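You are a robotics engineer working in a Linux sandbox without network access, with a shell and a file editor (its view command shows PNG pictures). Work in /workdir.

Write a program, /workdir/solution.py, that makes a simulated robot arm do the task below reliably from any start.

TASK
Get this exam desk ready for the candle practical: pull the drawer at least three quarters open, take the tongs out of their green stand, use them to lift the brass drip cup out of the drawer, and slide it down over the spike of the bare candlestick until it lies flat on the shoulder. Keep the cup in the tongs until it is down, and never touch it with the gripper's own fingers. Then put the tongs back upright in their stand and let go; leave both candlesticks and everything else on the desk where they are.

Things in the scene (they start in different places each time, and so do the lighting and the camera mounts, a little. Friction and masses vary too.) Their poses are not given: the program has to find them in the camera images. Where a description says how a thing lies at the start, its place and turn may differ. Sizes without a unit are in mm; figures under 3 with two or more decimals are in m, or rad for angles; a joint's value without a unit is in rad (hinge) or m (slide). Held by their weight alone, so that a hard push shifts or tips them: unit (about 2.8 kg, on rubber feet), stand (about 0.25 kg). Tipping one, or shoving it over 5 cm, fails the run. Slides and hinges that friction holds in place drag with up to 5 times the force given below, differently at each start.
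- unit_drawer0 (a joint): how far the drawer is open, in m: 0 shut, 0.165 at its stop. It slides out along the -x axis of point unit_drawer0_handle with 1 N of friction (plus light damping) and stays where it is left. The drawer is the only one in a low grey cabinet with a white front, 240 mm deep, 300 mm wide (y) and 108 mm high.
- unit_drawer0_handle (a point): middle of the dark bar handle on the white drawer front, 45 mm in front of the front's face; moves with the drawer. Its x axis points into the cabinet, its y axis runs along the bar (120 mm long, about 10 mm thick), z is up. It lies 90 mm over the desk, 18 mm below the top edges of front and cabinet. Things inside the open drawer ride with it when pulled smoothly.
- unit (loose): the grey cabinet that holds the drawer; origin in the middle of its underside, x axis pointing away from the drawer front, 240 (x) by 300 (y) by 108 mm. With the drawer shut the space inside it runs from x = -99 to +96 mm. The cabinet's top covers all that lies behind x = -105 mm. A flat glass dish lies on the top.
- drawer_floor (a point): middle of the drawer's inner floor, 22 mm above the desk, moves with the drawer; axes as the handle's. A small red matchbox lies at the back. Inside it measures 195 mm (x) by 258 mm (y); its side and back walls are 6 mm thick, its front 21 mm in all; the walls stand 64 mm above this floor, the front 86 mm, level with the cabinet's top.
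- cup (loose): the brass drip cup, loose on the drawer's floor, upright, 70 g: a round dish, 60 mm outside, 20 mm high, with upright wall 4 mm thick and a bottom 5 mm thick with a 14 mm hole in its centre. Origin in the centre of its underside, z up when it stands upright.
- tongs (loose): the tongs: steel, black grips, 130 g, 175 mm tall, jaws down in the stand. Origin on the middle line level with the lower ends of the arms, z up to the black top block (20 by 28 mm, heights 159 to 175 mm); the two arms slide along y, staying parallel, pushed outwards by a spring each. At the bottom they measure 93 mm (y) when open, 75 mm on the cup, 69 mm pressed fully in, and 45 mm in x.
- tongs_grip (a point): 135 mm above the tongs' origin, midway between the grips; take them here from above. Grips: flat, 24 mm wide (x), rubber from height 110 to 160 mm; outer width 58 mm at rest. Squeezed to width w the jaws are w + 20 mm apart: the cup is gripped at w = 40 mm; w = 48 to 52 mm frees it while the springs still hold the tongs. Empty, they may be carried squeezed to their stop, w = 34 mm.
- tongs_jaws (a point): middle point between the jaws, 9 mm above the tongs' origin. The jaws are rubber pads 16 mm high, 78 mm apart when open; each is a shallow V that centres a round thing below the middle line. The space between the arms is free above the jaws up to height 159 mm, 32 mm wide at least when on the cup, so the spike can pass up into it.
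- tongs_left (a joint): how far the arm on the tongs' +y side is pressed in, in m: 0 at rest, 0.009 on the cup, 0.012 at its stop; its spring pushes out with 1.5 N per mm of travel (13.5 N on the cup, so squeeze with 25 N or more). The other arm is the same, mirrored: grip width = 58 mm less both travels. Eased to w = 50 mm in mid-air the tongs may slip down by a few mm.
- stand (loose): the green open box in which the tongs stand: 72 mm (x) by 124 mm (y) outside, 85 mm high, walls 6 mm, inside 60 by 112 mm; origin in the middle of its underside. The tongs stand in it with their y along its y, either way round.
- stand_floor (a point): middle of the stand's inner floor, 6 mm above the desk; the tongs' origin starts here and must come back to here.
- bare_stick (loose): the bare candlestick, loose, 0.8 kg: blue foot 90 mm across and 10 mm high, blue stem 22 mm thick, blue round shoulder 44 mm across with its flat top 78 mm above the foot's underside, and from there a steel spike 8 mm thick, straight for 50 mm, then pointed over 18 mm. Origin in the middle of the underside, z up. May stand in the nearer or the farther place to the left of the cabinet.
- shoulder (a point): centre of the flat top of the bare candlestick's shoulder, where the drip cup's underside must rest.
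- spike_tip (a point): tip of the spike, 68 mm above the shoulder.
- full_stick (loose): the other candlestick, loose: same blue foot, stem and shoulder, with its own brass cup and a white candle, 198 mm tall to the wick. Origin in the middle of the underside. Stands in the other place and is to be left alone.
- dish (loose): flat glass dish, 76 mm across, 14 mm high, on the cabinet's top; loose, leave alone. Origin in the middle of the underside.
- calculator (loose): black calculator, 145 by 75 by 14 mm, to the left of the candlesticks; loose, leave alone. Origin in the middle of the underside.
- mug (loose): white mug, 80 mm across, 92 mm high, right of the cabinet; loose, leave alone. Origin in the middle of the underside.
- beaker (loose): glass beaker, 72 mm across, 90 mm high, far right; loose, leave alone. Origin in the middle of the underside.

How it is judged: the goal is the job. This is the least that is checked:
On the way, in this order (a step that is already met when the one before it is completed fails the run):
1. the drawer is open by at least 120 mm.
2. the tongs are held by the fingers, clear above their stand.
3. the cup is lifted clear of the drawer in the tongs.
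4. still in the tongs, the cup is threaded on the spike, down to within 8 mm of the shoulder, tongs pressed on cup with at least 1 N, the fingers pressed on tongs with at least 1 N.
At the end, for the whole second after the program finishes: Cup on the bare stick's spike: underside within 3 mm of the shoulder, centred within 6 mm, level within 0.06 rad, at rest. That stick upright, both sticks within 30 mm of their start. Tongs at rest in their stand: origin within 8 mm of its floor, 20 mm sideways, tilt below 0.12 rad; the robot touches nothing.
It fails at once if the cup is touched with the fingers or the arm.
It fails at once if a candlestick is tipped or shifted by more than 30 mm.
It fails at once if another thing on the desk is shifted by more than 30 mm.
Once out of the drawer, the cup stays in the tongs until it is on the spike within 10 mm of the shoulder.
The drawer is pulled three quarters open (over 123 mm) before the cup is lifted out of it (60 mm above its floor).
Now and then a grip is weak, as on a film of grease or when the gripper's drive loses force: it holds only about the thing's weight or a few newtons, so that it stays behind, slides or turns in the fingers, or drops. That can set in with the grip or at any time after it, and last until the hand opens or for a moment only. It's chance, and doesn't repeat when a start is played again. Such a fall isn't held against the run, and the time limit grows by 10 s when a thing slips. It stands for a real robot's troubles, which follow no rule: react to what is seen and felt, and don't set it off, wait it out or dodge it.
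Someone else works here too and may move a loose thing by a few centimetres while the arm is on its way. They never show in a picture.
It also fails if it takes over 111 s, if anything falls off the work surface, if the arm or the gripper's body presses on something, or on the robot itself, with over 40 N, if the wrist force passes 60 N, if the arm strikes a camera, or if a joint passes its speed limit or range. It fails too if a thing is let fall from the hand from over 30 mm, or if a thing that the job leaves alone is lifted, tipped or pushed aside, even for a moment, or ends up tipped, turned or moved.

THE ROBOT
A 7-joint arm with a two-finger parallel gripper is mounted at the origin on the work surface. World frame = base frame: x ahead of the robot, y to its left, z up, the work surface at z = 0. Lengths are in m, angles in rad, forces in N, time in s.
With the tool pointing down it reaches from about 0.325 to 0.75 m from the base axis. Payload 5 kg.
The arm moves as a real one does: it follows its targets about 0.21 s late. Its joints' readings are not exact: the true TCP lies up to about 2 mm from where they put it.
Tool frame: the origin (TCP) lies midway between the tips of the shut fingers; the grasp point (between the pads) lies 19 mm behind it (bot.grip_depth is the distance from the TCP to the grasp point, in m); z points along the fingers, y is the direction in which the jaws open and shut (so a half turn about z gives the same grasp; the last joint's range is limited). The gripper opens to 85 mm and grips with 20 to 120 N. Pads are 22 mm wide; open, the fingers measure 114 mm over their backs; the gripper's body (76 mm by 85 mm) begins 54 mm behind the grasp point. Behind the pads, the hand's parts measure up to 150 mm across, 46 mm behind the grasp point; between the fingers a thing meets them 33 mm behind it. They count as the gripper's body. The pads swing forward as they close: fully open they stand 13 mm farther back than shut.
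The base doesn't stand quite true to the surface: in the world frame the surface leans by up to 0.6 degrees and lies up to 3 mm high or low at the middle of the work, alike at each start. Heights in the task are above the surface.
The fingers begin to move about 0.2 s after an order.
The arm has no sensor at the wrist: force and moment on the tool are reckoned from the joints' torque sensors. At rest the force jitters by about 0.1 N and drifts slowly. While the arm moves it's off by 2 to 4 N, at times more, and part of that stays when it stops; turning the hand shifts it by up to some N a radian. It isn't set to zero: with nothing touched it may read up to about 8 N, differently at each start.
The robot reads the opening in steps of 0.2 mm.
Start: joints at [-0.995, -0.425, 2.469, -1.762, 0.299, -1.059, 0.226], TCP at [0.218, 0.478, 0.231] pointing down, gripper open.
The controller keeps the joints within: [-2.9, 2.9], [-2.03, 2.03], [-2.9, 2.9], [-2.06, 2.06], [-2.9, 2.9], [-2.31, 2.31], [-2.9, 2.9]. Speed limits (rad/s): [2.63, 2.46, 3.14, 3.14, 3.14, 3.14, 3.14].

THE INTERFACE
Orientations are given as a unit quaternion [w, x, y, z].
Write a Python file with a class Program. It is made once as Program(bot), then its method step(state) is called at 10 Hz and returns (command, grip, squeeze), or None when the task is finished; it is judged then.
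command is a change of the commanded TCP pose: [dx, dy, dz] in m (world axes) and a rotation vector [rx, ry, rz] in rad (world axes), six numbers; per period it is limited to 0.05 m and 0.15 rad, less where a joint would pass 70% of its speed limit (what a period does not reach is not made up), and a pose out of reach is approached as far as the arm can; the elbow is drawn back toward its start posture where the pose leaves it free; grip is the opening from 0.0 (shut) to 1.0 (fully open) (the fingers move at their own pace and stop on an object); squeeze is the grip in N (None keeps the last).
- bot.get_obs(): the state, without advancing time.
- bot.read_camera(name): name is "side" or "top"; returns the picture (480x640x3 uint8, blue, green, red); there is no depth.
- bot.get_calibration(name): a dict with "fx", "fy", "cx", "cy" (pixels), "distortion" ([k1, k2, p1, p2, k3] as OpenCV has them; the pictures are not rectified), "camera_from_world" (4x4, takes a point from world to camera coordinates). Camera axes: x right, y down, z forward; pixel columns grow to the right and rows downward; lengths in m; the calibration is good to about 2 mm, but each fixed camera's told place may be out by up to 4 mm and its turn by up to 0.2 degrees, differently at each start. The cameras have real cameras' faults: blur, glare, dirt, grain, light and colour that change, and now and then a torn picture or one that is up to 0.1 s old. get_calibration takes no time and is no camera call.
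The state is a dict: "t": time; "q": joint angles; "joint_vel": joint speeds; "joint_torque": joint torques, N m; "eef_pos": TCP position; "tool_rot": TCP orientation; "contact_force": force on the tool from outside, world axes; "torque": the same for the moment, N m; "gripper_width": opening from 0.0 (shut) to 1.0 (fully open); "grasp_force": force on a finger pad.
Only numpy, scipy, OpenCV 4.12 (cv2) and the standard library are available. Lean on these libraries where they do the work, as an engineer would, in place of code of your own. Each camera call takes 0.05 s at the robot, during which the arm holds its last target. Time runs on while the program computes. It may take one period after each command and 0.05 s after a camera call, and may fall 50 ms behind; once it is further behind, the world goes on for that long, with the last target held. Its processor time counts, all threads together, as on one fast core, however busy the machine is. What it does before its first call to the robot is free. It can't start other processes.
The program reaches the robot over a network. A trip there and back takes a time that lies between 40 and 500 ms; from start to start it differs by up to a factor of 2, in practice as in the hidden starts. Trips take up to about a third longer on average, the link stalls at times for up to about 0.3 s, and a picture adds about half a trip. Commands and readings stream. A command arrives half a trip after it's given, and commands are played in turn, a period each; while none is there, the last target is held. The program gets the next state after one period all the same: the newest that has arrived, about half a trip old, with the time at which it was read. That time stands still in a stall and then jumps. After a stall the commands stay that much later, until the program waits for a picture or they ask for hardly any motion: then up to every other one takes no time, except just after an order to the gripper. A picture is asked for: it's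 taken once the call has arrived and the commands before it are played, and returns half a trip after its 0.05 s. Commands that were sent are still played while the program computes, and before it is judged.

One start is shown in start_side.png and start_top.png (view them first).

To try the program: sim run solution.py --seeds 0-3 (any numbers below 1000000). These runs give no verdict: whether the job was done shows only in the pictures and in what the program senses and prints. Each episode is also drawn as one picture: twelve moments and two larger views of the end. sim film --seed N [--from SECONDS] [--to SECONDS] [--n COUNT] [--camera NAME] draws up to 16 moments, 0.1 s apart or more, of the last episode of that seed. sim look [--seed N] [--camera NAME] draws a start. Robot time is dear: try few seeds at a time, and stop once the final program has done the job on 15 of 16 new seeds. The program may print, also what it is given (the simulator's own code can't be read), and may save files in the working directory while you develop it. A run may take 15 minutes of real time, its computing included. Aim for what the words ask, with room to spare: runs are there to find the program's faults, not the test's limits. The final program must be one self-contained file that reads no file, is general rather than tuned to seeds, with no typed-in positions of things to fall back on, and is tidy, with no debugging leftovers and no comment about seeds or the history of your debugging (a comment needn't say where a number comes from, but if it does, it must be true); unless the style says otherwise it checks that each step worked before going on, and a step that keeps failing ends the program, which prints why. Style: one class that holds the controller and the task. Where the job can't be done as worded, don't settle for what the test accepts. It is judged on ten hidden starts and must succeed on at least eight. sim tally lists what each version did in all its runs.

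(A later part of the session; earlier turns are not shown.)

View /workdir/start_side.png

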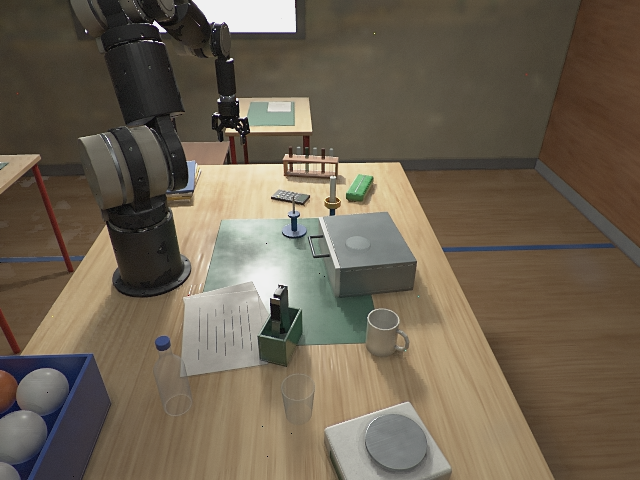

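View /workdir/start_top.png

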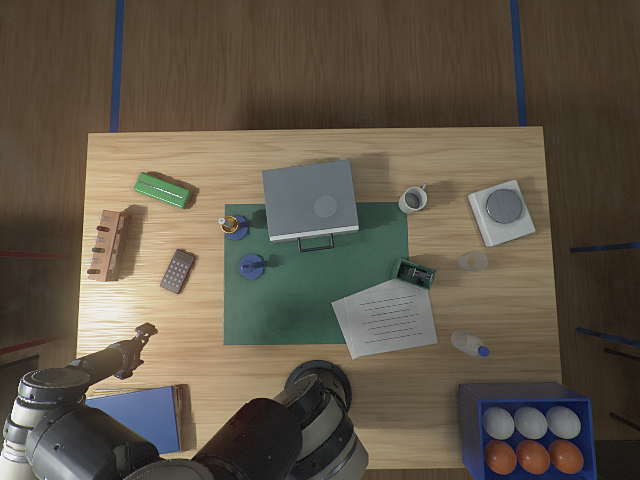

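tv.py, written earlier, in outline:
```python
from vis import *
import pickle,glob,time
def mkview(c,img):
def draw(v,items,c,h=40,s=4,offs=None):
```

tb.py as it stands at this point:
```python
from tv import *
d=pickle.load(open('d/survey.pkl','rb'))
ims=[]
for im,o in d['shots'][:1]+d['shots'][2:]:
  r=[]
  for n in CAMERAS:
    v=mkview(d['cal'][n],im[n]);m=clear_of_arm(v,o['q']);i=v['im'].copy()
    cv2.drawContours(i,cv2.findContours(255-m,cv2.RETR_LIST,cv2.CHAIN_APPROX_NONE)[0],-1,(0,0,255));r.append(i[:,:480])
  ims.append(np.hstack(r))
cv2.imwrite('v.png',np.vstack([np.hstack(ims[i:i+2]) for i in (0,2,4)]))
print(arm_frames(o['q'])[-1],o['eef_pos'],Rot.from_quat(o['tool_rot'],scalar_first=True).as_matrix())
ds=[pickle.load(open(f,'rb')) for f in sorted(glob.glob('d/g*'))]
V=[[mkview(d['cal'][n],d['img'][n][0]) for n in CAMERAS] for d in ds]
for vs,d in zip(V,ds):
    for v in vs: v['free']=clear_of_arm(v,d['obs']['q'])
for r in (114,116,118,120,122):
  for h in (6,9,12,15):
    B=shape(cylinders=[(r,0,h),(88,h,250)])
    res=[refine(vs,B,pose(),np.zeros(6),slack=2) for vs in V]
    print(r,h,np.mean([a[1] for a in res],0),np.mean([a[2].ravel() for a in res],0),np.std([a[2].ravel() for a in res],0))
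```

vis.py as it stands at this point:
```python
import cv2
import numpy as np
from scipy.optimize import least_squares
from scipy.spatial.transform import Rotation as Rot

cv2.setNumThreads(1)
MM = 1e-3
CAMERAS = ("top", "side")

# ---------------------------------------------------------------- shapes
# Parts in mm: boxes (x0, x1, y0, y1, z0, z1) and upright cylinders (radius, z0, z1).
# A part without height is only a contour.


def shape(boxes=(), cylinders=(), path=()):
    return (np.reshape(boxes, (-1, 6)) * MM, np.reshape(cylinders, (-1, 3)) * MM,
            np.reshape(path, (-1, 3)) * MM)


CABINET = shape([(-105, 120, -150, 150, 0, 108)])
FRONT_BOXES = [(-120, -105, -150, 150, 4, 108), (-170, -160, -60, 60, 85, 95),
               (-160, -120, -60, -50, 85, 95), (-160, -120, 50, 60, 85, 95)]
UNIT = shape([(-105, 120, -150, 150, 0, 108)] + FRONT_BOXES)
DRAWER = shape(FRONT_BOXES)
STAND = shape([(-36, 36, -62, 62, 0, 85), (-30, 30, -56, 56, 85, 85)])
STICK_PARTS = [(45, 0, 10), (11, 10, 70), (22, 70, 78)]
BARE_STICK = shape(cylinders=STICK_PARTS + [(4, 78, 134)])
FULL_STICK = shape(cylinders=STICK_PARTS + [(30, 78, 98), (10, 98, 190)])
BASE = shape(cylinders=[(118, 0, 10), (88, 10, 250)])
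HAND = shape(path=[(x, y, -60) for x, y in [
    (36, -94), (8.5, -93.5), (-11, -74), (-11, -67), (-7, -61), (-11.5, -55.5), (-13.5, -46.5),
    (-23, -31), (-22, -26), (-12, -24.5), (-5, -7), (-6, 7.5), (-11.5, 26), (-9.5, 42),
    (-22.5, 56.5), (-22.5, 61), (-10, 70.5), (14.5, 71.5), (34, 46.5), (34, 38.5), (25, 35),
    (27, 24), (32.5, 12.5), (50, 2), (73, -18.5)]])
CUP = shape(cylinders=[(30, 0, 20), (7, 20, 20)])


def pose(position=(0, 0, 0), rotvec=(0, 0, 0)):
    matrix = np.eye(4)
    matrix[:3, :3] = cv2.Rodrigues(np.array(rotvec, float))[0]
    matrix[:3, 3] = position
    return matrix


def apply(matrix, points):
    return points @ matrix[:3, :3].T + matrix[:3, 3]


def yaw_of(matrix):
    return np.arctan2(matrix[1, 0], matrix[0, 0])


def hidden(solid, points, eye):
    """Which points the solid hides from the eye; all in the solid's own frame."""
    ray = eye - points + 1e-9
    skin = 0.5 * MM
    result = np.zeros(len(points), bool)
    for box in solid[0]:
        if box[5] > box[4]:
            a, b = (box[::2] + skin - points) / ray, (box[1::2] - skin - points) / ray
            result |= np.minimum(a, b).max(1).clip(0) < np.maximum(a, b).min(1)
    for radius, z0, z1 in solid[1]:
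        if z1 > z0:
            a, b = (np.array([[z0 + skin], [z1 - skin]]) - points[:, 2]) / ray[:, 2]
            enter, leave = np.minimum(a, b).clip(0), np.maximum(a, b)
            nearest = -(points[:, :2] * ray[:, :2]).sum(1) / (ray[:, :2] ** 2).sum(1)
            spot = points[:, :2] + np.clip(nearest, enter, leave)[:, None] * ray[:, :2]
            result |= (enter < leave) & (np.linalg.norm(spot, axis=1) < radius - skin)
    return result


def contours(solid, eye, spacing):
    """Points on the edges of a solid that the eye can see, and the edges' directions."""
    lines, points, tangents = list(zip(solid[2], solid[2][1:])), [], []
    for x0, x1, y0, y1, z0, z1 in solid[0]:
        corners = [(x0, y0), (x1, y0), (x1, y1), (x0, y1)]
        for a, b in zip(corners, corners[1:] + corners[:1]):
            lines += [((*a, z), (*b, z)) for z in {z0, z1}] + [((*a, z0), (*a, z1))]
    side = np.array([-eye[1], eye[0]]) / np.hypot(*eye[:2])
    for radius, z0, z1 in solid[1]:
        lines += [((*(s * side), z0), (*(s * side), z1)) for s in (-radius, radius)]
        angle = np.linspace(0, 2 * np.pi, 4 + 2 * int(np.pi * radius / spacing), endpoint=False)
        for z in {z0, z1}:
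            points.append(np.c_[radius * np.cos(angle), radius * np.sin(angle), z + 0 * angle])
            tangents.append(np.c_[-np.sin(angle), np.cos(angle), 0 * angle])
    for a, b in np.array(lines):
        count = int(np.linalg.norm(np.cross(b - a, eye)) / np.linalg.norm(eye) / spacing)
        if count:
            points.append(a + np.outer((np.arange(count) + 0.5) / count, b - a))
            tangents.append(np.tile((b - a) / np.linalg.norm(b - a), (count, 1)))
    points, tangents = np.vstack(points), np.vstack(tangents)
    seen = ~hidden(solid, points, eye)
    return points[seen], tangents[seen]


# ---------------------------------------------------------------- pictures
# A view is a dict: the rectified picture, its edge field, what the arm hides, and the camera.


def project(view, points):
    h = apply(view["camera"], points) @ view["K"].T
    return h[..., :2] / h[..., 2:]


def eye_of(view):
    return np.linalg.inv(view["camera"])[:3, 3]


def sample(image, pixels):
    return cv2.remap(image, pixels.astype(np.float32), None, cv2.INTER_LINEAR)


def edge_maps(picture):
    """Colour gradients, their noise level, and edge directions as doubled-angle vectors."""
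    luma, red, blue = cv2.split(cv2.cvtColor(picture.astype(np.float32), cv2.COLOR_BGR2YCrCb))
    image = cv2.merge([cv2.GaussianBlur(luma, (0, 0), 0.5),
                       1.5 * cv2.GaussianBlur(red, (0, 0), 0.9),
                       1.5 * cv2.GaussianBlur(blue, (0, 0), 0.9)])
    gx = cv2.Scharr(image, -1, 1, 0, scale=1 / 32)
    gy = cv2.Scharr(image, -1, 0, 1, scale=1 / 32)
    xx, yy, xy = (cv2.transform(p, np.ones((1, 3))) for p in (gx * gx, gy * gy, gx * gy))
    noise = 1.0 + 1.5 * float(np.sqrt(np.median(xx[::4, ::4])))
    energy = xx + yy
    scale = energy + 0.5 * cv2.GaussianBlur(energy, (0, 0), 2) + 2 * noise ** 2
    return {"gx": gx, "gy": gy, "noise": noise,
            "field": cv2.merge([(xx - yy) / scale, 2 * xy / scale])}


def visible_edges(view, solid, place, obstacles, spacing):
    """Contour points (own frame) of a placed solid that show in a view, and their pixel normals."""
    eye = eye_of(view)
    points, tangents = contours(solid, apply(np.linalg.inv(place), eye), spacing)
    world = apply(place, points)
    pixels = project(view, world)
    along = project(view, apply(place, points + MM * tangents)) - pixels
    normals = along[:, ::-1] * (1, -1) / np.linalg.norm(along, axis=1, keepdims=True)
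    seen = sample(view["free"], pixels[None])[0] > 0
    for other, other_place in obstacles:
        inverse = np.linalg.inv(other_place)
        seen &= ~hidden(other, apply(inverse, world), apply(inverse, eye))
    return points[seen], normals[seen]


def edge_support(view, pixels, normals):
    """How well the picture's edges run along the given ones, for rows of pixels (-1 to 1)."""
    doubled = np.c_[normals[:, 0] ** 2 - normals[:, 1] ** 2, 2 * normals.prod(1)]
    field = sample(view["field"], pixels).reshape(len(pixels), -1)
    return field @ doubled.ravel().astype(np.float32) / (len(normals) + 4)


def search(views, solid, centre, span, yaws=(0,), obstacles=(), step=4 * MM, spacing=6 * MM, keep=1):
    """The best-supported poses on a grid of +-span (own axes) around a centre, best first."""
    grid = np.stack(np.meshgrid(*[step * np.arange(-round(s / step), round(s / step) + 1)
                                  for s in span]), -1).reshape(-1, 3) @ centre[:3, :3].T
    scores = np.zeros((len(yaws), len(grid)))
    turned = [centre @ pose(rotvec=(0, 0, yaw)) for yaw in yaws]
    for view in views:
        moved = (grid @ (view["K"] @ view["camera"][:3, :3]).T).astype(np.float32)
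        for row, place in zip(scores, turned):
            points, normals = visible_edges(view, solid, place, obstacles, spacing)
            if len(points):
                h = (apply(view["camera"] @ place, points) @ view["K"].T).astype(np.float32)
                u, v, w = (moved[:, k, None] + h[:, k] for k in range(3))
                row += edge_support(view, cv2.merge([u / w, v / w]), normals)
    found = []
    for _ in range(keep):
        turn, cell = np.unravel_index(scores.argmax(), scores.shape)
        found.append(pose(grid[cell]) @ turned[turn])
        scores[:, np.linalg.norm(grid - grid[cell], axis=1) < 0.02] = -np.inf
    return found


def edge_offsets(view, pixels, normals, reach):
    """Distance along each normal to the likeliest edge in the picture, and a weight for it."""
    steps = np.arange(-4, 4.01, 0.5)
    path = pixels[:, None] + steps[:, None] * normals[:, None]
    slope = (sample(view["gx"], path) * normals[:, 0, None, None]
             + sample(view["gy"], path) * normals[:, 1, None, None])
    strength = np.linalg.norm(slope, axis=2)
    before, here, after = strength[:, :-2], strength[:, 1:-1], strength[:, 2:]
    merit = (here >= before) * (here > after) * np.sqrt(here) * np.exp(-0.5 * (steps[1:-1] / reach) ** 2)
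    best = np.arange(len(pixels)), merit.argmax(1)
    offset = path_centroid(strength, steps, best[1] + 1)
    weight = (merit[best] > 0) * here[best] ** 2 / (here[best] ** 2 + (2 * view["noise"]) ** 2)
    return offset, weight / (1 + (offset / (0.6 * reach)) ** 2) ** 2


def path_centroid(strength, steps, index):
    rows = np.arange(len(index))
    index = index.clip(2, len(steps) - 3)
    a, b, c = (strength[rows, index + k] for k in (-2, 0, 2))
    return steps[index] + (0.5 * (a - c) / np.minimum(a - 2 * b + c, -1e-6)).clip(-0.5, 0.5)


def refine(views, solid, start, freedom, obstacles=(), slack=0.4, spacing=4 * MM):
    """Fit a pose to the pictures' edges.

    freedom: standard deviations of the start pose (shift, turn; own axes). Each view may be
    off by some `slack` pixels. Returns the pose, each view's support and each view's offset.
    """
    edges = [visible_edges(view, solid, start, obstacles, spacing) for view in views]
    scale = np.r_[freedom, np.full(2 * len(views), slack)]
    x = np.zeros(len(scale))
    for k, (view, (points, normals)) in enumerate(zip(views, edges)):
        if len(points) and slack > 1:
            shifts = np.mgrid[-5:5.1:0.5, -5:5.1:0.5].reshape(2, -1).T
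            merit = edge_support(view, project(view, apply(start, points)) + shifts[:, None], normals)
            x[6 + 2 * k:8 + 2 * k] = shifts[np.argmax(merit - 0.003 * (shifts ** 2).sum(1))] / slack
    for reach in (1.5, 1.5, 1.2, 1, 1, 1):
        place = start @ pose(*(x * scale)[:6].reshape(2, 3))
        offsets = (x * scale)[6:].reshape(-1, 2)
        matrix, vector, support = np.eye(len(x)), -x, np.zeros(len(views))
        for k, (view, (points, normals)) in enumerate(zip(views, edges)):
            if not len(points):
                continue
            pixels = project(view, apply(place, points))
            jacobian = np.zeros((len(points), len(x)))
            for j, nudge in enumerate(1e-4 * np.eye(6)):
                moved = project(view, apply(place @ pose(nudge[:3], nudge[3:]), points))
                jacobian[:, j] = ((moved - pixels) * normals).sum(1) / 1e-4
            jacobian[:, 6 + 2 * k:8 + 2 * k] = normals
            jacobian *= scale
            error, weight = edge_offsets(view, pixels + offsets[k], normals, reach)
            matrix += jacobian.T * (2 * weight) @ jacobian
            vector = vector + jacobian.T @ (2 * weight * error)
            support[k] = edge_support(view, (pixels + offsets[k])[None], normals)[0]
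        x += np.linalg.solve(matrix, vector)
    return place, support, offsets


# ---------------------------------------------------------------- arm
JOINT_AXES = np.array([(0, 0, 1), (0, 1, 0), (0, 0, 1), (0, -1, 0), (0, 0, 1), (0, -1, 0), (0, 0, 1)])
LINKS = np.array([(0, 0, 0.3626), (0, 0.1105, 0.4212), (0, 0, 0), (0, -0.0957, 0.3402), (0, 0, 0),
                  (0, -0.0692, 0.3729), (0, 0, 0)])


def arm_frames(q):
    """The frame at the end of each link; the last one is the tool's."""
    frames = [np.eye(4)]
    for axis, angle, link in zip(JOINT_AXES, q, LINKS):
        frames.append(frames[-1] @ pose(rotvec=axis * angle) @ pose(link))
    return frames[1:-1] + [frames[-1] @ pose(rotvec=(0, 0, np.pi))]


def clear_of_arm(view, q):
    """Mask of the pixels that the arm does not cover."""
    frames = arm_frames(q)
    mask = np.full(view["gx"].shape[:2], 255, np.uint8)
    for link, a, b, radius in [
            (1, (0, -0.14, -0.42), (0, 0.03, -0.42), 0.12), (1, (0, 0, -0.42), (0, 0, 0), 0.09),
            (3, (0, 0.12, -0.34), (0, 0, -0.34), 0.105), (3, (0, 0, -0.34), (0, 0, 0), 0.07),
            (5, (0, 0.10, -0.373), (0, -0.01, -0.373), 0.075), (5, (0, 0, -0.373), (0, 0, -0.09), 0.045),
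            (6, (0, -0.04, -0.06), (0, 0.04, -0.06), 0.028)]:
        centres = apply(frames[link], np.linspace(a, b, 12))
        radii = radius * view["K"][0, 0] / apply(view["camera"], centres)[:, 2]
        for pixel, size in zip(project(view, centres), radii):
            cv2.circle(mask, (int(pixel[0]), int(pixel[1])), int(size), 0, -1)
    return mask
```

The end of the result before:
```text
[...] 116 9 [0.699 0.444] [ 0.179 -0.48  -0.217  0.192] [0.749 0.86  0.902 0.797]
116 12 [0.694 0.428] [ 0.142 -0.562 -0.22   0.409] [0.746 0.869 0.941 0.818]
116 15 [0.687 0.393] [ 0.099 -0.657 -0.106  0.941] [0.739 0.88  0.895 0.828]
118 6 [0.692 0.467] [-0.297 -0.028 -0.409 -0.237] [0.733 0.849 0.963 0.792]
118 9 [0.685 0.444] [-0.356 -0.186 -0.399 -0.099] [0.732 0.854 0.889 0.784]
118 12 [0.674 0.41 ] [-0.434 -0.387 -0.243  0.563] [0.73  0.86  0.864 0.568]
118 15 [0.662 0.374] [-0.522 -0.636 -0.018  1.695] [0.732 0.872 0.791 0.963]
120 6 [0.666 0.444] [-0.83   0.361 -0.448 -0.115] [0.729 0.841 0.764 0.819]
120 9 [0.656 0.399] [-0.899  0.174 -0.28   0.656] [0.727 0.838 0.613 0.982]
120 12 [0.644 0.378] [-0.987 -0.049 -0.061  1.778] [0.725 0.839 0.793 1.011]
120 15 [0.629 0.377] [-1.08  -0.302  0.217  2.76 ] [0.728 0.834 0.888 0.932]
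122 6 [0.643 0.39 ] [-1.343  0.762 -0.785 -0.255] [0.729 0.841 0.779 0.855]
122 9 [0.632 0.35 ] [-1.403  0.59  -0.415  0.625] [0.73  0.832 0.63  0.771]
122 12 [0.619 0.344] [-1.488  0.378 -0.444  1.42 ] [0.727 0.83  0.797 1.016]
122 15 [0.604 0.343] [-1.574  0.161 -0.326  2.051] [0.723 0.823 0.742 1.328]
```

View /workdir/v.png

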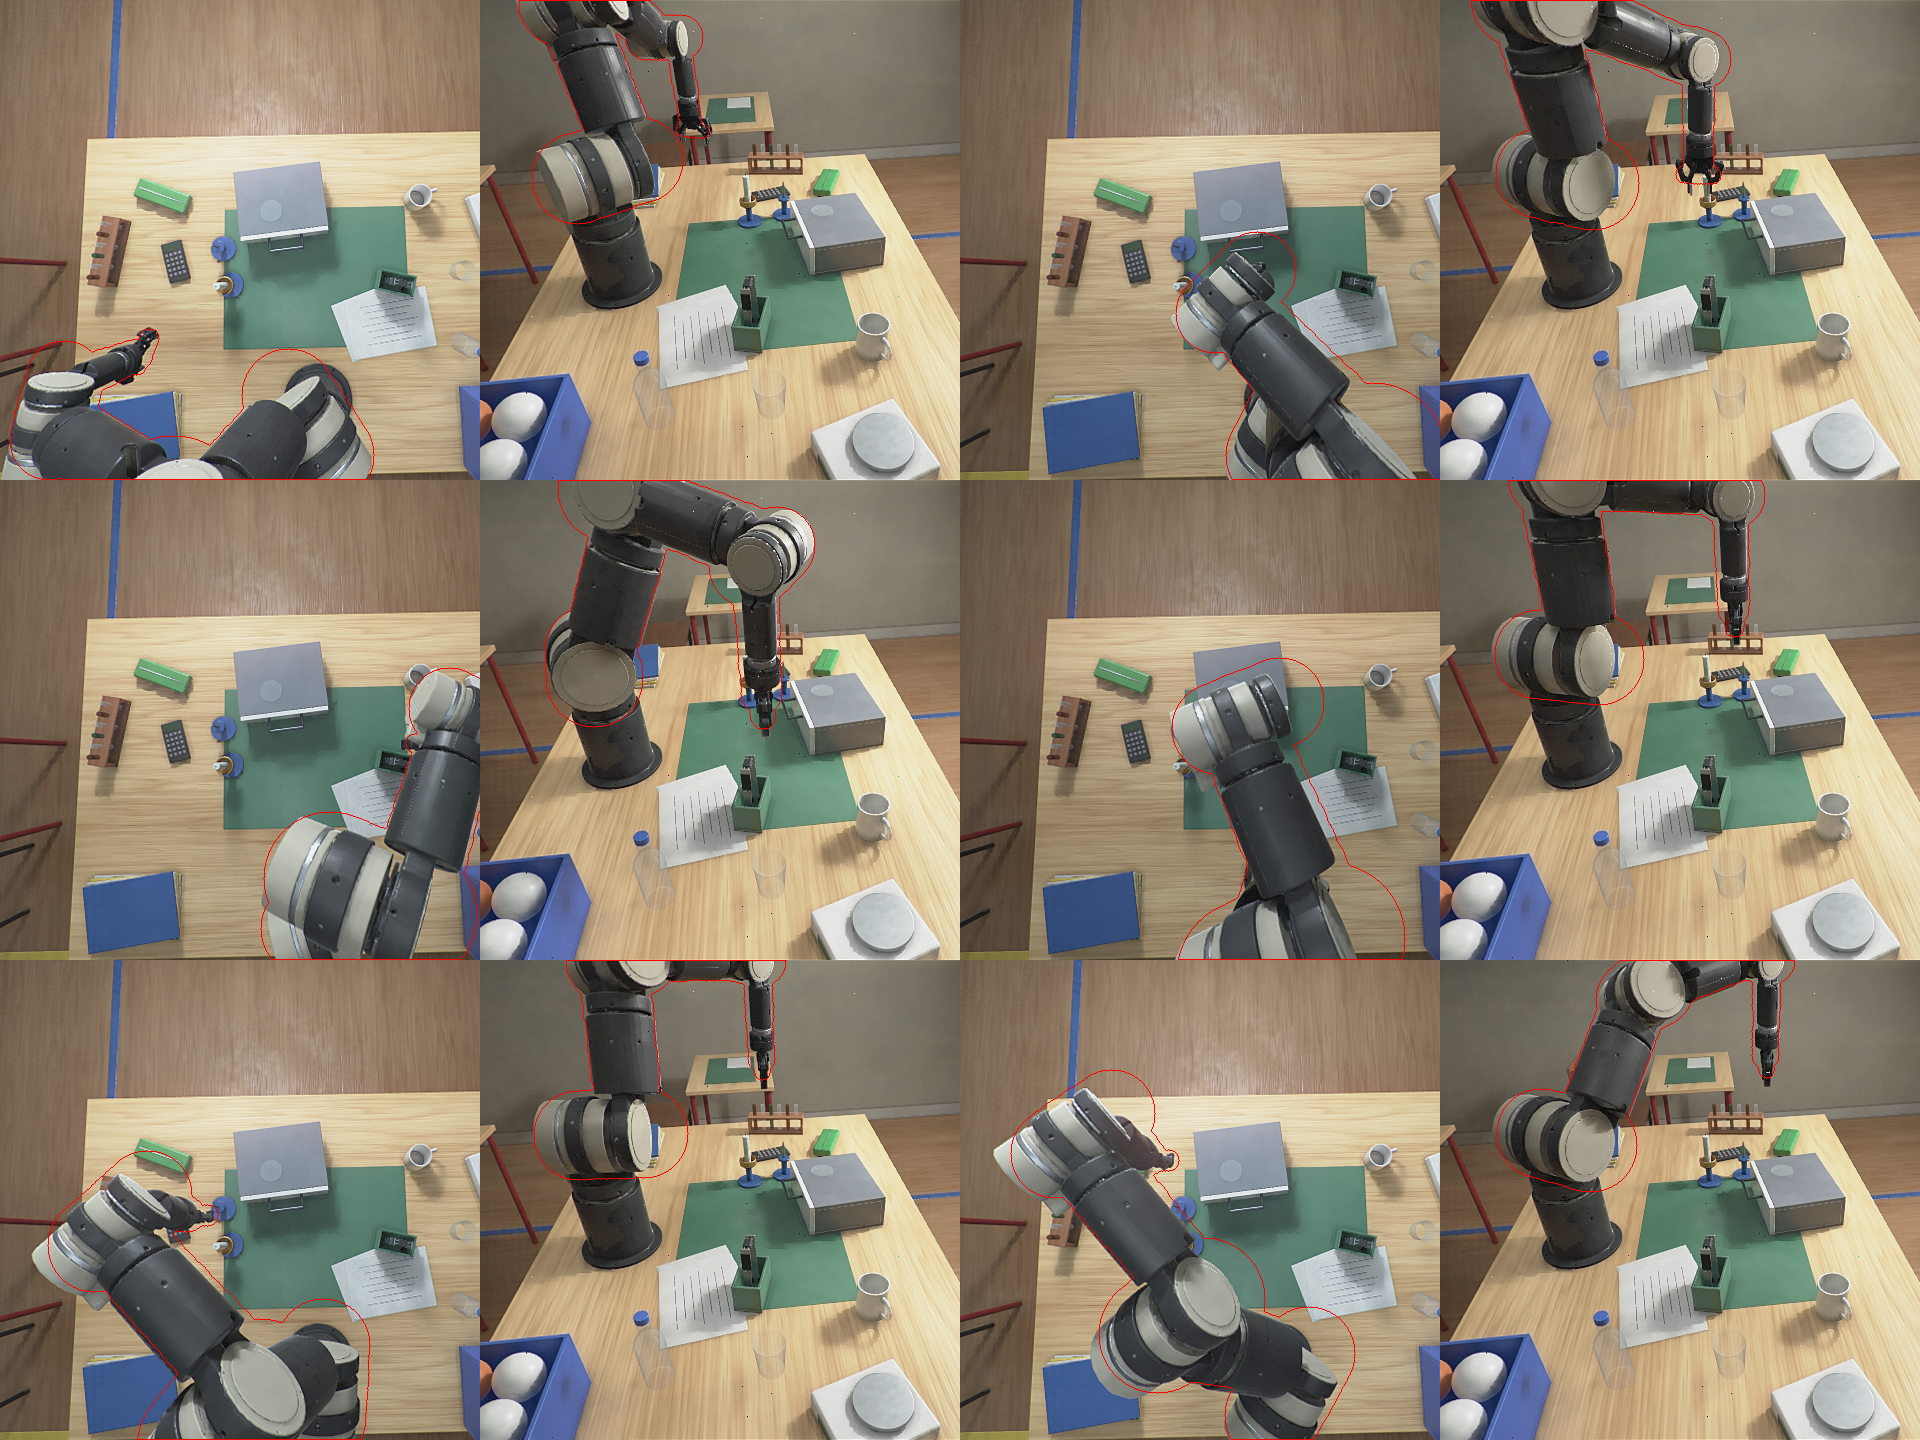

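```bash
cd /workdir; python3 - <<'E'
s=open('vis.py').read()
s=s.replace("(1, (0, -0.14, -0.42), (0, 0.03, -0.42), 0.12)","(1, (0, -0.10, -0.42), (0, 0, -0.42), 0.105)")
s=s.replace("(3, (0, 0.12, -0.34), (0, 0, -0.34), 0.105)","(3, (0, 0.08, -0.34), (0, 0, -0.34), 0.105)")
s=s.replace("(5, (0, 0.10, -0.373), (0, -0.01, -0.373), 0.075)","(5, (0, 0.13, -0.373), (0, 0.03, -0.373), 0.072)")
s=s.replace("(118, 0, 10), (88, 10, 250)","(117, 0, 8), (88, 8, 250)")
open('vis.py','w').write(s)
E
cat > tb.py <<'E'
from tv import *
import sys
ds=[pickle.load(open(f,'rb')) for f in sorted(glob.glob('d/g*'))]
def best(vs,sol,c,span,yaws,ob=(),fr=FLAT,**k):
    r=[refine(vs,sol,p,fr,ob,slack=2) for p in search(vs[:1],sol,pose(c),span,yaws,keep=3,**k)]
    r.sort(key=lambda a:-a[1].sum()); return r[0]
A=[]
for d in ds:
    vs=[mkview(d['cal'][n],d['img'][n][0]) for n in CAMERAS]
    T=arm_frames(d['obs']['q'])[-1]
    h=refine(vs[:1],HAND,T,np.zeros(6),slack=2,spacing=.003)
    for v in vs: v['free']=clear_of_arm(v,d['obs']['q'])
    ba=refine(vs,BASE,pose(),np.zeros(6),slack=2)
    u=best(vs,UNIT,(.7,.03,0),(.15,.25,0),np.arange(-.4,.41,.05),step=.006,spacing=.025)
    ob=[(UNIT,u[0])];RF=(.02,.02,0,0,0,0)
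    s=best(vs,STAND,(.42,-.3,0),(.2,.25,0),np.arange(-.6,.61,.12),step=.005,spacing=.012)
    b=best(vs,BARE_STICK,(.52,.3,0),(.3,.22,0),(0,),ob,RF)
    c=best(vs,FULL_STICK,(.52,.3,0),(.3,.22,0),(0,),ob,RF)
    M=[]
    for r,anc in((h,(0,0,-.06)),(ba,(.05,0,0)),(u,(0,0,.09)),(s,(0,0,.06)),(b,(0,0,.04)),(c,(0,0,.07))):
        p=apply(r[0],np.array(anc));M.append((p,[project(v,p)+o for v,o in zip(vs,r[2])],r[1]))
    A.append(([{k:v[k] for k in('K','camera')} for v in vs],M))
    print(np.concatenate([m[2] for m in M]))
pickle.dump(A,open('A.pkl','wb'))
E
python3 tb.py; cat > tb2.py <<'E'
from tv import *
A=pickle.load(open('A.pkl','rb'))
def solve(vs,M,desk0,sd,skip=None):
    def parts(x):
        cams=[dict(K=v['K'],camera=pose(c[:3]*2.3e-3,c[3:]*.002)@v['camera']) for v,c in zip(vs,x[:12].reshape(2,6))]
        desk=desk0+x[12:15]*sd;R=[];P=[]
        for i,((p,px,sup),dp) in enumerate(zip(M,x[15:].reshape(-1,3))):
            if i==0: q=p+dp*1e-3
            elif i==1: q=p+dp*3e-4
            else: q=p+dp*[.05,.05,5e-4]+[0,0,desk@[1,p[0]-.5,p[1]]]
            P.append(q)
            R+=[(project(c,q)-u) for c,u in zip(cams,px)]
        return np.array(R),desk,P
    w=np.ones((11,1))/.25
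    if skip is not None: w[skip]=0
    s=least_squares(lambda x:np.r_[(parts(x)[0]*w).ravel(),x],np.zeros(15+3*len(M)))
    C=np.linalg.inv(s.jac.T@s.jac)
    return parts(s.x),s.x,np.sqrt(np.diag(C))[21:].reshape(-1,3)[:,:2]*50
desk=np.zeros(3)
for it in range(5):
    r=[solve(vs,M,desk,np.array([.002,.006,.006])) for vs,M in A]
    D=np.array([a[0][1] for a in r]);desk=desk+(D.mean(0)-desk)*2;print(desk*1e3,D.std(0)*1e3)
r=[solve(vs,M,desk,np.zeros(3)) for vs,M in A]
Rr=np.array([a[0][0] for a in r]);print(np.c_[Rr.mean(0),Rr.std(0)]);X=np.array([a[1] for a in r]);print(X[:,:12].mean(0),X[:,:12].std(0),X[:,15:18].std(0));print(r[0][2])
for sk in (0,1,2):
    r2=[solve(vs,M,desk,np.zeros(3),sk) for vs,M in A];e=np.array([a[0][0][sk] for a in r2]);print('leave out',sk,e.mean(0),e.std(0))
E
python3 tb2.py
```

```text
[0.704 0.72  0.479 0.6   0.609 0.483 0.481 0.493 0.354 0.568 0.446]
[0.707 0.647 0.447 0.625 0.552 0.531 0.5   0.542 0.453 0.51  0.363]
[0.709 0.594 0.436 0.549 0.576 0.357 0.521 0.452 0.504 0.438 0.409]
[0.708 0.558 0.449 0.575 0.586 0.431 0.475 0.358 0.494 0.43  0.504]
[0.708 0.679 0.426 0.62  0.628 0.516 0.496 0.503 0.512 0.519 0.409]
[0.734 0.667 0.431 0.607 0.544 0.48  0.499 0.473 0.394 0.552 0.423]
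[0.714 0.661 0.354 0.635 0.442 0.387 0.462 0.514 0.38  0.514 0.345]
[0.728 0.689 0.466 0.612 0.554 0.451 0.435 0.548 0.451 0.531 0.361]
[0.714 0.654 0.431 0.669 0.5   0.505 0.53  0.538 0.473 0.551 0.397]
[0.72  0.676 0.45  0.595 0.553 0.451 0.447 0.523 0.501 0.54  0.378]
[0.692 0.607 0.421 0.573 0.574 0.435 0.549 0.358 0.466 0.474 0.46 ]
[0.711 0.628 0.41  0.606 0.485 0.512 0.568 0.387 0.373 0.561 0.385]
[0.722 0.628 0.455 0.604 0.499 0.544 0.52  0.528 0.491 0.522 0.459]
[0.726 0.626 0.353 0.648 0.543 0.566 0.464 0.462 0.47  0.603 0.469]
[0.721 0.674 0.405 0.668 0.589 0.489 0.536 0.45  0.447 0.525 0.47 ]
[0.737 0.669 0.441 0.58  0.408 0.415 0.463 0.491 0.512 0.472 0.397]
[  1.807   4.763 -14.063] [0.562 2.105 1.854]
[ 1.278  5.97  -6.023] [0.567 2.223 1.794]
[  1.583   5.288 -10.779] [0.562 2.219 1.777]
[ 1.405  5.688 -7.969] [0.564 2.221 1.783]
[ 1.51   5.453 -9.628] [0.563 2.22  1.778]
[[ 0.008 -0.062  0.044  0.062]
 [-0.017  0.103  0.079  0.113]
 [ 0.025  0.01   0.117  0.082]
 [-0.038  0.004  0.044  0.081]
 [ 0.008  0.061  0.073  0.084]
 [ 0.037 -0.122  0.077  0.184]
 [-0.098 -0.034  0.148  0.084]
 [-0.046  0.042  0.062  0.072]
 [ 0.049  0.096  0.074  0.143]
 [ 0.052  0.044  0.061  0.049]
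 [ 0.04  -0.124  0.051  0.144]]
[ 0.019  0.099  0.099  0.252 -0.07   0.157  0.078 -0.025 -0.066  0.121 -0.411 -0.2  ] [0.446 0.629 0.329 0.571 0.467 0.731 0.441 0.4   0.334 0.596 0.629 0.509] [0.381 0.258 0.169]
[[1.03  1.265]
 [0.865 1.061]
 [1.007 1.25 ]
 [0.922 1.146]]
leave out 0 [ 0.119 -0.377] [0.337 0.392]
leave out 1 [-0.035  0.266] [0.222 0.302]
leave out 2 [0.082 0.033] [0.402 0.24 ]
```

```bash
cd /workdir; cat > ctl.py <<'E'


JOINT_LIMITS = np.array([2.9, 2.03, 2.9, 2.06, 2.9, 2.31, 2.9])
ELBOW_JOINT = 2
ELBOW_ANGLE = 2.25


def joint_margin(tool, q):
    """Room in rad between the joints and their limits at a tool pose; negative if out of reach."""
    def error(free):
        offset = np.linalg.inv(tool) @ arm_frames(np.insert(free, ELBOW_JOINT, ELBOW_ANGLE))[-1]
        return np.r_[offset[:3, 3], 0.3 * turn_of(offset)]

    fit = least_squares(error, np.delete(q, ELBOW_JOINT), method="lm", max_nfev=100, xtol=1e-4)
    if fit.cost > 1e-7:
        return -1.0
    return min(np.min(np.delete(JOINT_LIMITS, ELBOW_JOINT) - np.abs(fit.x)), -fit.x[2] - 0.5)


def turn_of(matrix):
    return Rot.from_matrix(matrix[:3, :3]).as_rotvec()


def pad_frame(width):
    """Middle of the pads in the tool frame; they swing back as the fingers open."""
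    return pose((0, 0, -0.0187 - 0.057 * (0.9945 - np.sqrt(1 - ((width / 2 - 0.006) / 0.057) ** 2))))


def hand(lean=0.0):
    """Tool pointing down, with the wrist leaning toward +x."""
    return pose(rotvec=(0, lean, 0)) @ pose(rotvec=(np.pi, 0, 0))


def up(height):
    return pose((0, 0, height))


def distance(a, b):
    return np.linalg.norm(a[:2, 3] - b[:2, 3])


PERIOD = 0.1
FULL_OPEN = 0.085
EASED = 0.051
SQUEEZE = 40
GRIP_HEIGHT = 0.144
GRIP_LEAN = 0.2
DESK = np.array([1.5e-3, 5.5e-3, -9.5e-3])
ON_DESK = (0.02, 0.02, 0, 0, 0, 0.1)
ROUND_ON_DESK = (0.02, 0.02, 0, 0, 0, 0)
FIXED = (0,) * 6


def tongs_shape(width):
    g = width / 2 / MM
    return shape([(-10, 10, -14, 14, 159, 175), (-12, 12, -g, -g + 6, 110, 160), (-12, 12, g - 6, g, 110, 160),
                  (-22, 22, -g - 17.5, -g - 10, 1, 17), (-22, 22, g + 10, g + 17.5, 1, 17)])


class Program:
    def __init__(self, bot):
        self.bot = bot
        self.state = bot.get_obs()
        self.target = self.tool()
        self.width = FULL_OPEN
        self.desk = DESK
        self.cameras = {}
        for name in CAMERAS:
            c = bot.get_calibration(name)
            K = np.array([[c["fx"], 0, c["cx"]], [0, c["fy"], c["cy"]], [0, 0, 1]])
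            maps = cv2.initUndistortRectifyMap(K, np.array(c["distortion"]), None, K, (640, 480), cv2.CV_32FC1)
            self.cameras[name] = {"K": K, "maps": maps, "camera": np.array(c["camera_from_world"])}
        self.plan = self.run()

    def step(self, state):
        self.state = state
        command = next(self.plan, None)
        return None if command is None else (command, self.width / FULL_OPEN, SQUEEZE)

    def say(self, *text):
        print("%5.1f s:" % self.state["t"], *text)

    # ------------------------------------------------------------ motion
    def tool(self):
        return pose(self.state["eef_pos"], Rot.from_quat(self.state["tool_rot"], scalar_first=True).as_rotvec())

    def opening(self):
        return self.state["gripper_width"] * FULL_OPEN

    def command(self, goal):
        change = np.r_[goal[:3, 3] - self.target[:3, 3], turn_of(goal @ self.target.T * 0 + pose(rotvec=Rot.from_matrix(goal[:3, :3] @ self.target[:3, :3].T).as_rotvec()))]
        self.target = goal
        return change

    def wait(self, seconds):
        for _ in range(round(seconds / PERIOD)):
            yield np.zeros(6)

    def path(self, goal, speed, arc=False):
        start = self.target
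        turn = Rot.from_matrix(goal[:3, :3] @ start[:3, :3].T).as_rotvec()
        a, b = start[:3, 3], goal[:3, 3]
        length = np.linalg.norm(b - a)
        count = int(max(1.57 * length / speed, 1.57 * np.linalg.norm(turn) / 0.9, 2.8 * length ** 0.5) / PERIOD) + 1
        for share in 0.5 - 0.5 * np.cos(np.linspace(0, np.pi, count + 1)[1:]):
            point = a + share * (b - a)
            if arc:
                point[:2] *= np.interp(share, (0, 1), (np.hypot(*a[:2]), np.hypot(*b[:2]))) / np.hypot(*point[:2])
            between = pose(rotvec=share * turn) @ start
            between[:3, 3] = point
            yield between

    def glide(self, goal, speed=0.3, arc=False):
        for between in self.path(goal, speed, arc):
            yield self.command(between)

    def settle(self):
        start, calm = self.state["t"], 0
        while self.state["t"] < start + 2.0 and calm < 2:
            seen = self.state["t"]
            yield np.zeros(6)
            if self.state["t"] > seen:
                there = np.linalg.norm(self.state["eef_pos"] - self.target[:3, 3]) < 0.7 * MM
                still = np.abs(self.state["joint_vel"]).max() < 0.015
                calm = calm + 1 if still and (there or self.state["t"] > start + 0.8) else 0

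    def move(self, goal, speed=0.3, arc=False):
        for _ in range(4):
            yield from self.glide(goal, speed, arc)
            yield from self.settle()
            offset = np.linalg.inv(goal) @ self.tool()
            if np.linalg.norm(offset[:3, 3]) < 1.2 * MM and np.linalg.norm(turn_of(offset)) < 0.006:
                return
            self.say("short", offset[:3, 3], turn_of(offset), self.state["q"])
            self.target = self.tool()
        raise RuntimeError("the arm cannot reach")

    def feel(self, goal, speed, limit):
        """Move slowly to a goal; stop and return True if the force grows beyond a limit."""
        start, rest = self.target, self.state["contact_force"]
        way = goal[:3, 3] - start[:3, 3]
        count = int(np.linalg.norm(way) / speed / PERIOD) + 1
        for share in np.r_[np.arange(1, count + 1) / count, np.ones(5)]:
            if (rest - self.state["contact_force"]) @ way / np.linalg.norm(way) > limit:
                yield self.command(self.tool())
                return True
            yield self.command(pose(share * way) @ start)
        return False

    def set_width(self, width):
        self.width = width
        start, last = self.state["t"], None
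        while self.state["t"] < start + 2.0:
            seen, last = self.state["t"], self.opening()
            yield np.zeros(6)
            if self.state["t"] > max(seen, start + 0.6) and abs(self.opening() - last) < 0.3 * MM:
                return

    # ------------------------------------------------------------ seeing
    def look(self, names=CAMERAS):
        views = []
        for name in names:
            camera = self.cameras[name]
            view = dict(camera, **edge_maps(cv2.remap(self.bot.read_camera(name), *camera["maps"], cv2.INTER_CUBIC)))
            view["free"] = clear_of_arm(view, self.state["q"])
            views.append(view)
        return views

    def on_desk(self, place, height=0.0):
        x, y = place[:2, 3]
        return (pose((x, y, self.desk @ (1, x - 0.5, y) + height), (self.desk[2], -self.desk[1], 0))
                @ pose(rotvec=(0, 0, yaw_of(place))))

    def detect(self, views, solid, centre, span, yaws, obstacles=(), **grid):
        freedom = ON_DESK if len(yaws) > 1 else ROUND_ON_DESK
        fits = [refine(views, solid, self.on_desk(place), freedom, obstacles, slack=2)
                for place in search(views[:1], solid, pose(centre), span, yaws, keep=3, **grid)]
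        return max(fits, key=lambda fit: fit[1].sum())

    def survey(self):
        views = self.look()
        tool = self.tool()
        fits = [refine([dict(views[0], free=views[0]["free"] | 1)], HAND, tool, FIXED, slack=2, spacing=3 * MM),
                refine(views, BASE, pose(), FIXED, slack=2),
                self.detect(views, UNIT, (0.7, 0.03, 0), (0.15, 0.25, 0), np.arange(-0.4, 0.41, 0.05), step=6 * MM, spacing=25 * MM),
                self.detect(views, STAND, (0.42, -0.3, 0), (0.18, 0.22, 0), np.arange(-0.6, 0.61, 0.12), step=5 * MM, spacing=12 * MM)]
        for solid in (BARE_STICK, FULL_STICK):
            fits.append(self.detect(views, solid, (0.52, 0.3, 0), (0.3, 0.22, 0), (0,), [(UNIT, fits[2][0])]))
        self.say([f[1] for f in fits])
        heights = (-0.06, 0, 0.09, 0.06, 0.04, 0.07)
        marks = np.array([apply(fit[0], np.array([0, 0, h])) for fit, h in zip(fits, heights)])
        pixels = [[project(view, mark) + offset for view, offset in zip(views, fit[2])] for mark, fit in zip(marks, fits)]
        doubt = np.array([(MM, MM, MM), (0.3 * MM,) * 3] + [(0.05, 0.05, 0.5 * MM)] * 4)

        def corrected(x):
            cameras = [{"K": view["K"], "camera": pose(2.3 * MM * c[:3], 0.002 * c[3:]) @ view["camera"]}
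                       for view, c in zip(views, x[:12].reshape(2, 6))]
            return cameras, x[12:].reshape(-1, 3) * doubt

        def residuals(x):
            cameras, shifts = corrected(x)
            seen = [project(camera, marks + shifts) for camera in cameras]
            return np.r_[x, np.concatenate([(seen[k][i] - pixel) * 4 * (fits[i][1][k] > 0.2) for i, pair in enumerate(pixels) for k, pixel in enumerate(pair)])]

        cameras, shifts = corrected(least_squares(residuals, np.zeros(30), loss="soft_l1", f_scale=2).x)
        for name, camera in zip(CAMERAS, cameras):
            self.cameras[name].update(camera)
        self.unit, self.stand, self.stick, self.candle = (self.on_desk(pose(shift) @ fit[0]) for shift, fit in zip(shifts[2:], fits[2:]))
        self.say(*[np.r_[p[:3, 3], yaw_of(p)] for p in (self.unit, self.stand, self.stick, self.candle)])

    def relocate(self, views, solid, last, obstacles=(), round_thing=False, height=0):
        start = search(views, solid, last, (0.06, 0.06, 0), (0,), obstacles, step=3 * MM, spacing=8 * MM)[0]
        place, support, off = refine(views, solid, start, ROUND_ON_DESK if round_thing else ON_DESK, obstacles)
        self.say("relocate", (place[:3, 3] - last[:3, 3]) / MM, yaw_of(place) - yaw_of(last), support, off.ravel())
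        return self.on_desk(place, height) if distance(place, last) > 4 * MM else last

    # ------------------------------------------------------------ task
    def run(self):
        self.survey()
        self.width = 0

        def finger(x, z, lean=0):
            return self.unit @ pose((x, 0, z)) @ hand(lean)
        yield from self.glide(up(0.04) @ self.target)
        yield from self.glide(finger(-0.14, 0.25), 0.45, arc=True)
        yield from self.move(finger(-0.14, 0.125))
        self.unit = self.relocate(self.look(), UNIT, self.unit)
        yield from self.move(finger(-0.14, 0.125))
        yield from self.glide(finger(-0.14, 0.077), 0.1)
        yield from self.glide(finger(-0.149 - 0.055, 0.077, 0.1), 0.08)
        yield from self.glide(finger(-0.143 - 0.055, 0.077, 0.1), 0.08)
        yield from self.glide(finger(-0.143 - 0.055, 0.122, 0.1))
        yield from self.glide(finger(-0.13, 0.122))
        yield from self.glide(finger(-0.13, 0.092), 0.1)
        yield from self.glide(finger(-0.088 - 0.15, 0.094, 0.27), 0.1)
        yield from self.glide(finger(-0.082 - 0.15, 0.094, 0.27), 0.1)
        yield from self.glide(finger(-0.082 - 0.15, 0.22, 0.2))
        self.width = FULL_OPEN
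        lookout = pose((0.42, -0.27, 0.27)) @ hand(GRIP_LEAN)
        yield from self.move(lookout, 0.4, arc=True)
        views = self.look()
        drawer = refine(views, DRAWER, search(views, DRAWER, self.unit @ pose((-0.085, 0, 0)), (0.085, 0, 0), step=2 * MM)[0], (0.02, 0.002, 0, 0, 0, 0))
        opened = -(np.linalg.inv(self.unit) @ drawer[0])[0, 3]
        self.say("opened", opened, drawer[1])
        walls = [(CABINET, self.unit), (shape(FRONT_BOXES + [(-105, 96, -135, -129, 16, 86)]), drawer[0])]
        floor = drawer[0] @ pose((-0.01, 0, 0.022))
        fits = [refine(views, CUP, p, ROUND_ON_DESK, walls) for p in search(views, CUP, floor, (0.06, 0.1, 0), obstacles=walls, step=3 * MM, spacing=4 * MM, keep=3)]
        self.say([(apply(np.linalg.inv(drawer[0]), f[0][:3, 3]), f[1], f[2].ravel()) for f in fits])
        self.cup = max(fits, key=lambda f: f[1].sum())[0]
        self.stand = self.relocate(views, STAND, self.stand)

        grip = up(GRIP_HEIGHT) @ hand(GRIP_LEAN)
        home = self.stand @ up(0.006)
        for roll in np.arange(0, -0.31, -0.03):
            rolled = home @ up(GRIP_HEIGHT) @ pose(rotvec=(roll, 0, 0)) @ hand(GRIP_LEAN) @ np.linalg.inv(pad_frame(EASED))
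            margin = joint_margin(rolled, self.state["q"])
            if margin > 0.02:
                break
        self.say("roll", roll, margin)
        leaning = home @ up(-0.043 * roll) @ pose(rotvec=(roll, 0, 0))
        self.held = np.linalg.inv(grip)

        def tool_for(tongs, width):
            return tongs @ np.linalg.inv(pad_frame(width) @ self.held)
        yield from self.move(rolled @ up(-0.07))
        self.stand = self.relocate(self.look(), STAND, self.stand)
        yield from self.move(rolled, 0.12)
        yield from self.set_width(0.06 - 0.035 * roll)
        self.width = EASED
        yield from self.glide(tool_for(leaning, EASED), 0.06)
        yield from self.set_width(EASED)
        yield from self.glide(tool_for(leaning @ up(0.008), EASED))
        self.width = 0
        yield from self.glide(tool_for(leaning @ up(0.125), 0.034), 0.15)
        yield from self.move(lookout, arc=True)
        self.say("width", self.opening(), self.state["grasp_force"])
        views = self.look()
        self.cup = self.relocate(views, CUP, self.cup, walls, True, 0.022)
        yield from self.move(tool_for(self.cup @ up(0.095), EASED), 0.35, arc=True)
        yield from self.set_width(EASED)
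        self.relocate(self.look(), CUP, self.cup, walls, True, 0.022)
        yield from self.move(tool_for(self.cup @ up(0.026), EASED), 0.12)
        hit = yield from self.feel(tool_for(self.cup @ up(-0.003), EASED), 0.012, 5)
        self.say("hit", hit, (np.linalg.inv(tool_for(self.cup, EASED)) @ self.tool())[:3, 3])
        yield from self.move(up(0.004) @ self.target)
        self.look()
        yield from self.set_width(0)
        self.say("width", self.opening(), self.state["grasp_force"])
        self.look()
        yield from self.glide(up(0.2) @ self.target, 0.2)
        spin = pose(rotvec=(0, 0, -yaw_of(self.stick)))
        yield from self.glide(tool_for(self.stick @ spin @ up(0.22), 0.04), arc=True)
        yield from self.move(tool_for(self.stick @ spin @ up(0.17), 0.04))
        views = self.look()
        self.stick = self.relocate(views, BARE_STICK, self.stick, walls, True)
        yield from self.move(tool_for(self.stick @ pose(rotvec=(0, 0, 1.2)) @ up(0.17), 0.04))
        views = self.look()
        yield from self.move(tool_for(self.stick @ pose(rotvec=(0, 0, 1.2)) @ up(0.09), 0.04), 0.06)
        hit = yield from self.feel(tool_for(self.stick @ pose(rotvec=(0, 0, 1.2)) @ up(0.072), 0.04), 0.006, 3)
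        self.say("hit", hit, (np.linalg.inv(tool_for(self.stick @ up(0.078), 0.04)) @ self.tool())[:3, 3])
        yield from self.set_width(EASED)
        yield from self.glide(up(0.03) @ self.target, 0.1)
        self.width = 0
        yield from self.glide(up(0.12) @ self.target, 0.2)
        yield from self.move(tool_for(leaning @ up(0.125), 0.034), 0.4, arc=True)
        self.stand = self.relocate(self.look(), STAND, self.stand)
        yield from self.move(tool_for(leaning @ up(0.012), EASED), 0.12)
        yield from self.set_width(EASED)
        hit = yield from self.feel(tool_for(leaning @ up(-0.005), EASED), 0.01, 4)
        self.say("hit", hit, (np.linalg.inv(tool_for(leaning, EASED)) @ self.tool())[:3, 3])
        self.width = 0.06 - 0.035 * roll
        yield from self.glide(rolled, 0.06)
        yield from self.set_width(FULL_OPEN)
        yield from self.move(rolled @ up(-0.08))
        self.look()
E
cat > devtail.py <<'E'


import pickle, traceback
np.set_printoptions(precision=3, suppress=True, linewidth=200)
_Base = Program
class _Bot:
    def __init__(s, bot, owner): s.b = bot; s.o = owner; s.grip_depth = bot.grip_depth
    def get_obs(s): return s.b.get_obs()
    def get_calibration(s, n): return s.b.get_calibration(n)
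    def read_camera(s, n):
        im = s.b.read_camera(n); o = s.o
        o._dump(('shot', n, im, o.state, {k: v for k, v in vars(o).items() if isinstance(v, (np.ndarray, float))}, o.cameras[n]['camera']))
        return im
class Program(_Base):
    def __init__(s, bot):
        cal = {n: bot.get_calibration(n) for n in CAMERAS}
        name = 'runs/%d.pkl' % int(abs(cal['top']['camera_from_world'][0][3]) * 1e6)
        print(name); s._f = open(name, 'wb'); s._dump(('cal', cal))
        super().__init__(_Bot(bot, s))
    def _dump(s, x): pickle.dump(x, s._f); s._f.flush()
    def step(s, st):
        try: r = super().step(st)
        except Exception: print(traceback.format_exc()); r = None
        s._dump(('step', st, s.target, s.width))
        return r
E
mkdir -p runs; cat vis.py ctl.py devtail.py > dev.py; time sim run dev.py --seeds 1
cat > rl.py <<'E'
import pickle
def load(f):
    out=[];fh=open(f if '/' in str(f) else 'runs/%s.pkl'%f,'rb')
    while True:
        try: out.append(pickle.load(fh))
        except Exception: break
    return out[0][1],[o[1:] for o in out if o[0]=='shot'],[o[1:] for o in out if o[0]=='step']
E
```

```text
seed 1: stopped at 25.13 s: the arm or the gripper's body pressed on something with over 40 N (gripper body on tongs_left_c0) (25.13 s, 0.86 s of it while the program computed)
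  peaks (forces smoothed over 0.04 s; joint_speed as a share of its limit): {'wrist_N': 13.54, 'joint_speed': 0.31}
  printed:
    runs/7813.pkl
      0.0 s: [array([0.704]), array([0.72 , 0.481]), array([0.601, 0.611]), array([0.485, 0.468]), array([0.496, 0.344]), array([0.562, 0.441])]
      0.0 s: [0.676 0.114 0.001 0.108] [ 0.392 -0.273  0.003 -0.246] [ 0.525  0.334 -0.002  0.   ] [ 0.395  0.306 -0.002  0.   ]
      6.9 s: relocate [-0.067  0.938 -0.009] 0.0020062898924477907 [0.575 0.6  ] [0.166 0.12  0.032 0.337]
     17.8 s: opened 0.1413477227307084 [0.573 0.349]
     17.8 s: [(array([-0.048, -0.015,  0.022]), array([0.436, 0.37 ]), array([ 0.109, -0.006, -0.015, -0.136])), (array([-0.074, -0.1  ,  0.022]), array([0.144, 0.   ]), array([0.002, 0.005, 0.   , 0.   ])), (array([-0.   , -0.099,  0.022]), array([0.085, 0.   ]), array([-0.   , -0.002,  0.   ,  0.   ]))]
     17.8 s: relocate [ 0.456 -0.023  0.003] -0.0011729967930919627 [0.    0.466] [ 0.     0.    -0.023 -0.029]
     17.8 s: roll 0.0 0.20768691267188366
     20.3 s: relocate [ 0.493 -0.007  0.003] -0.0011101058356767224 [0.   0.47] [ 0.     0.    -0.026 -0.019]
seed 1 drawn, picture: /workdir/pics/film_19_1.png
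1 run

real	0m39.362s
user	0m0.037s
sys	0m0.001s
```

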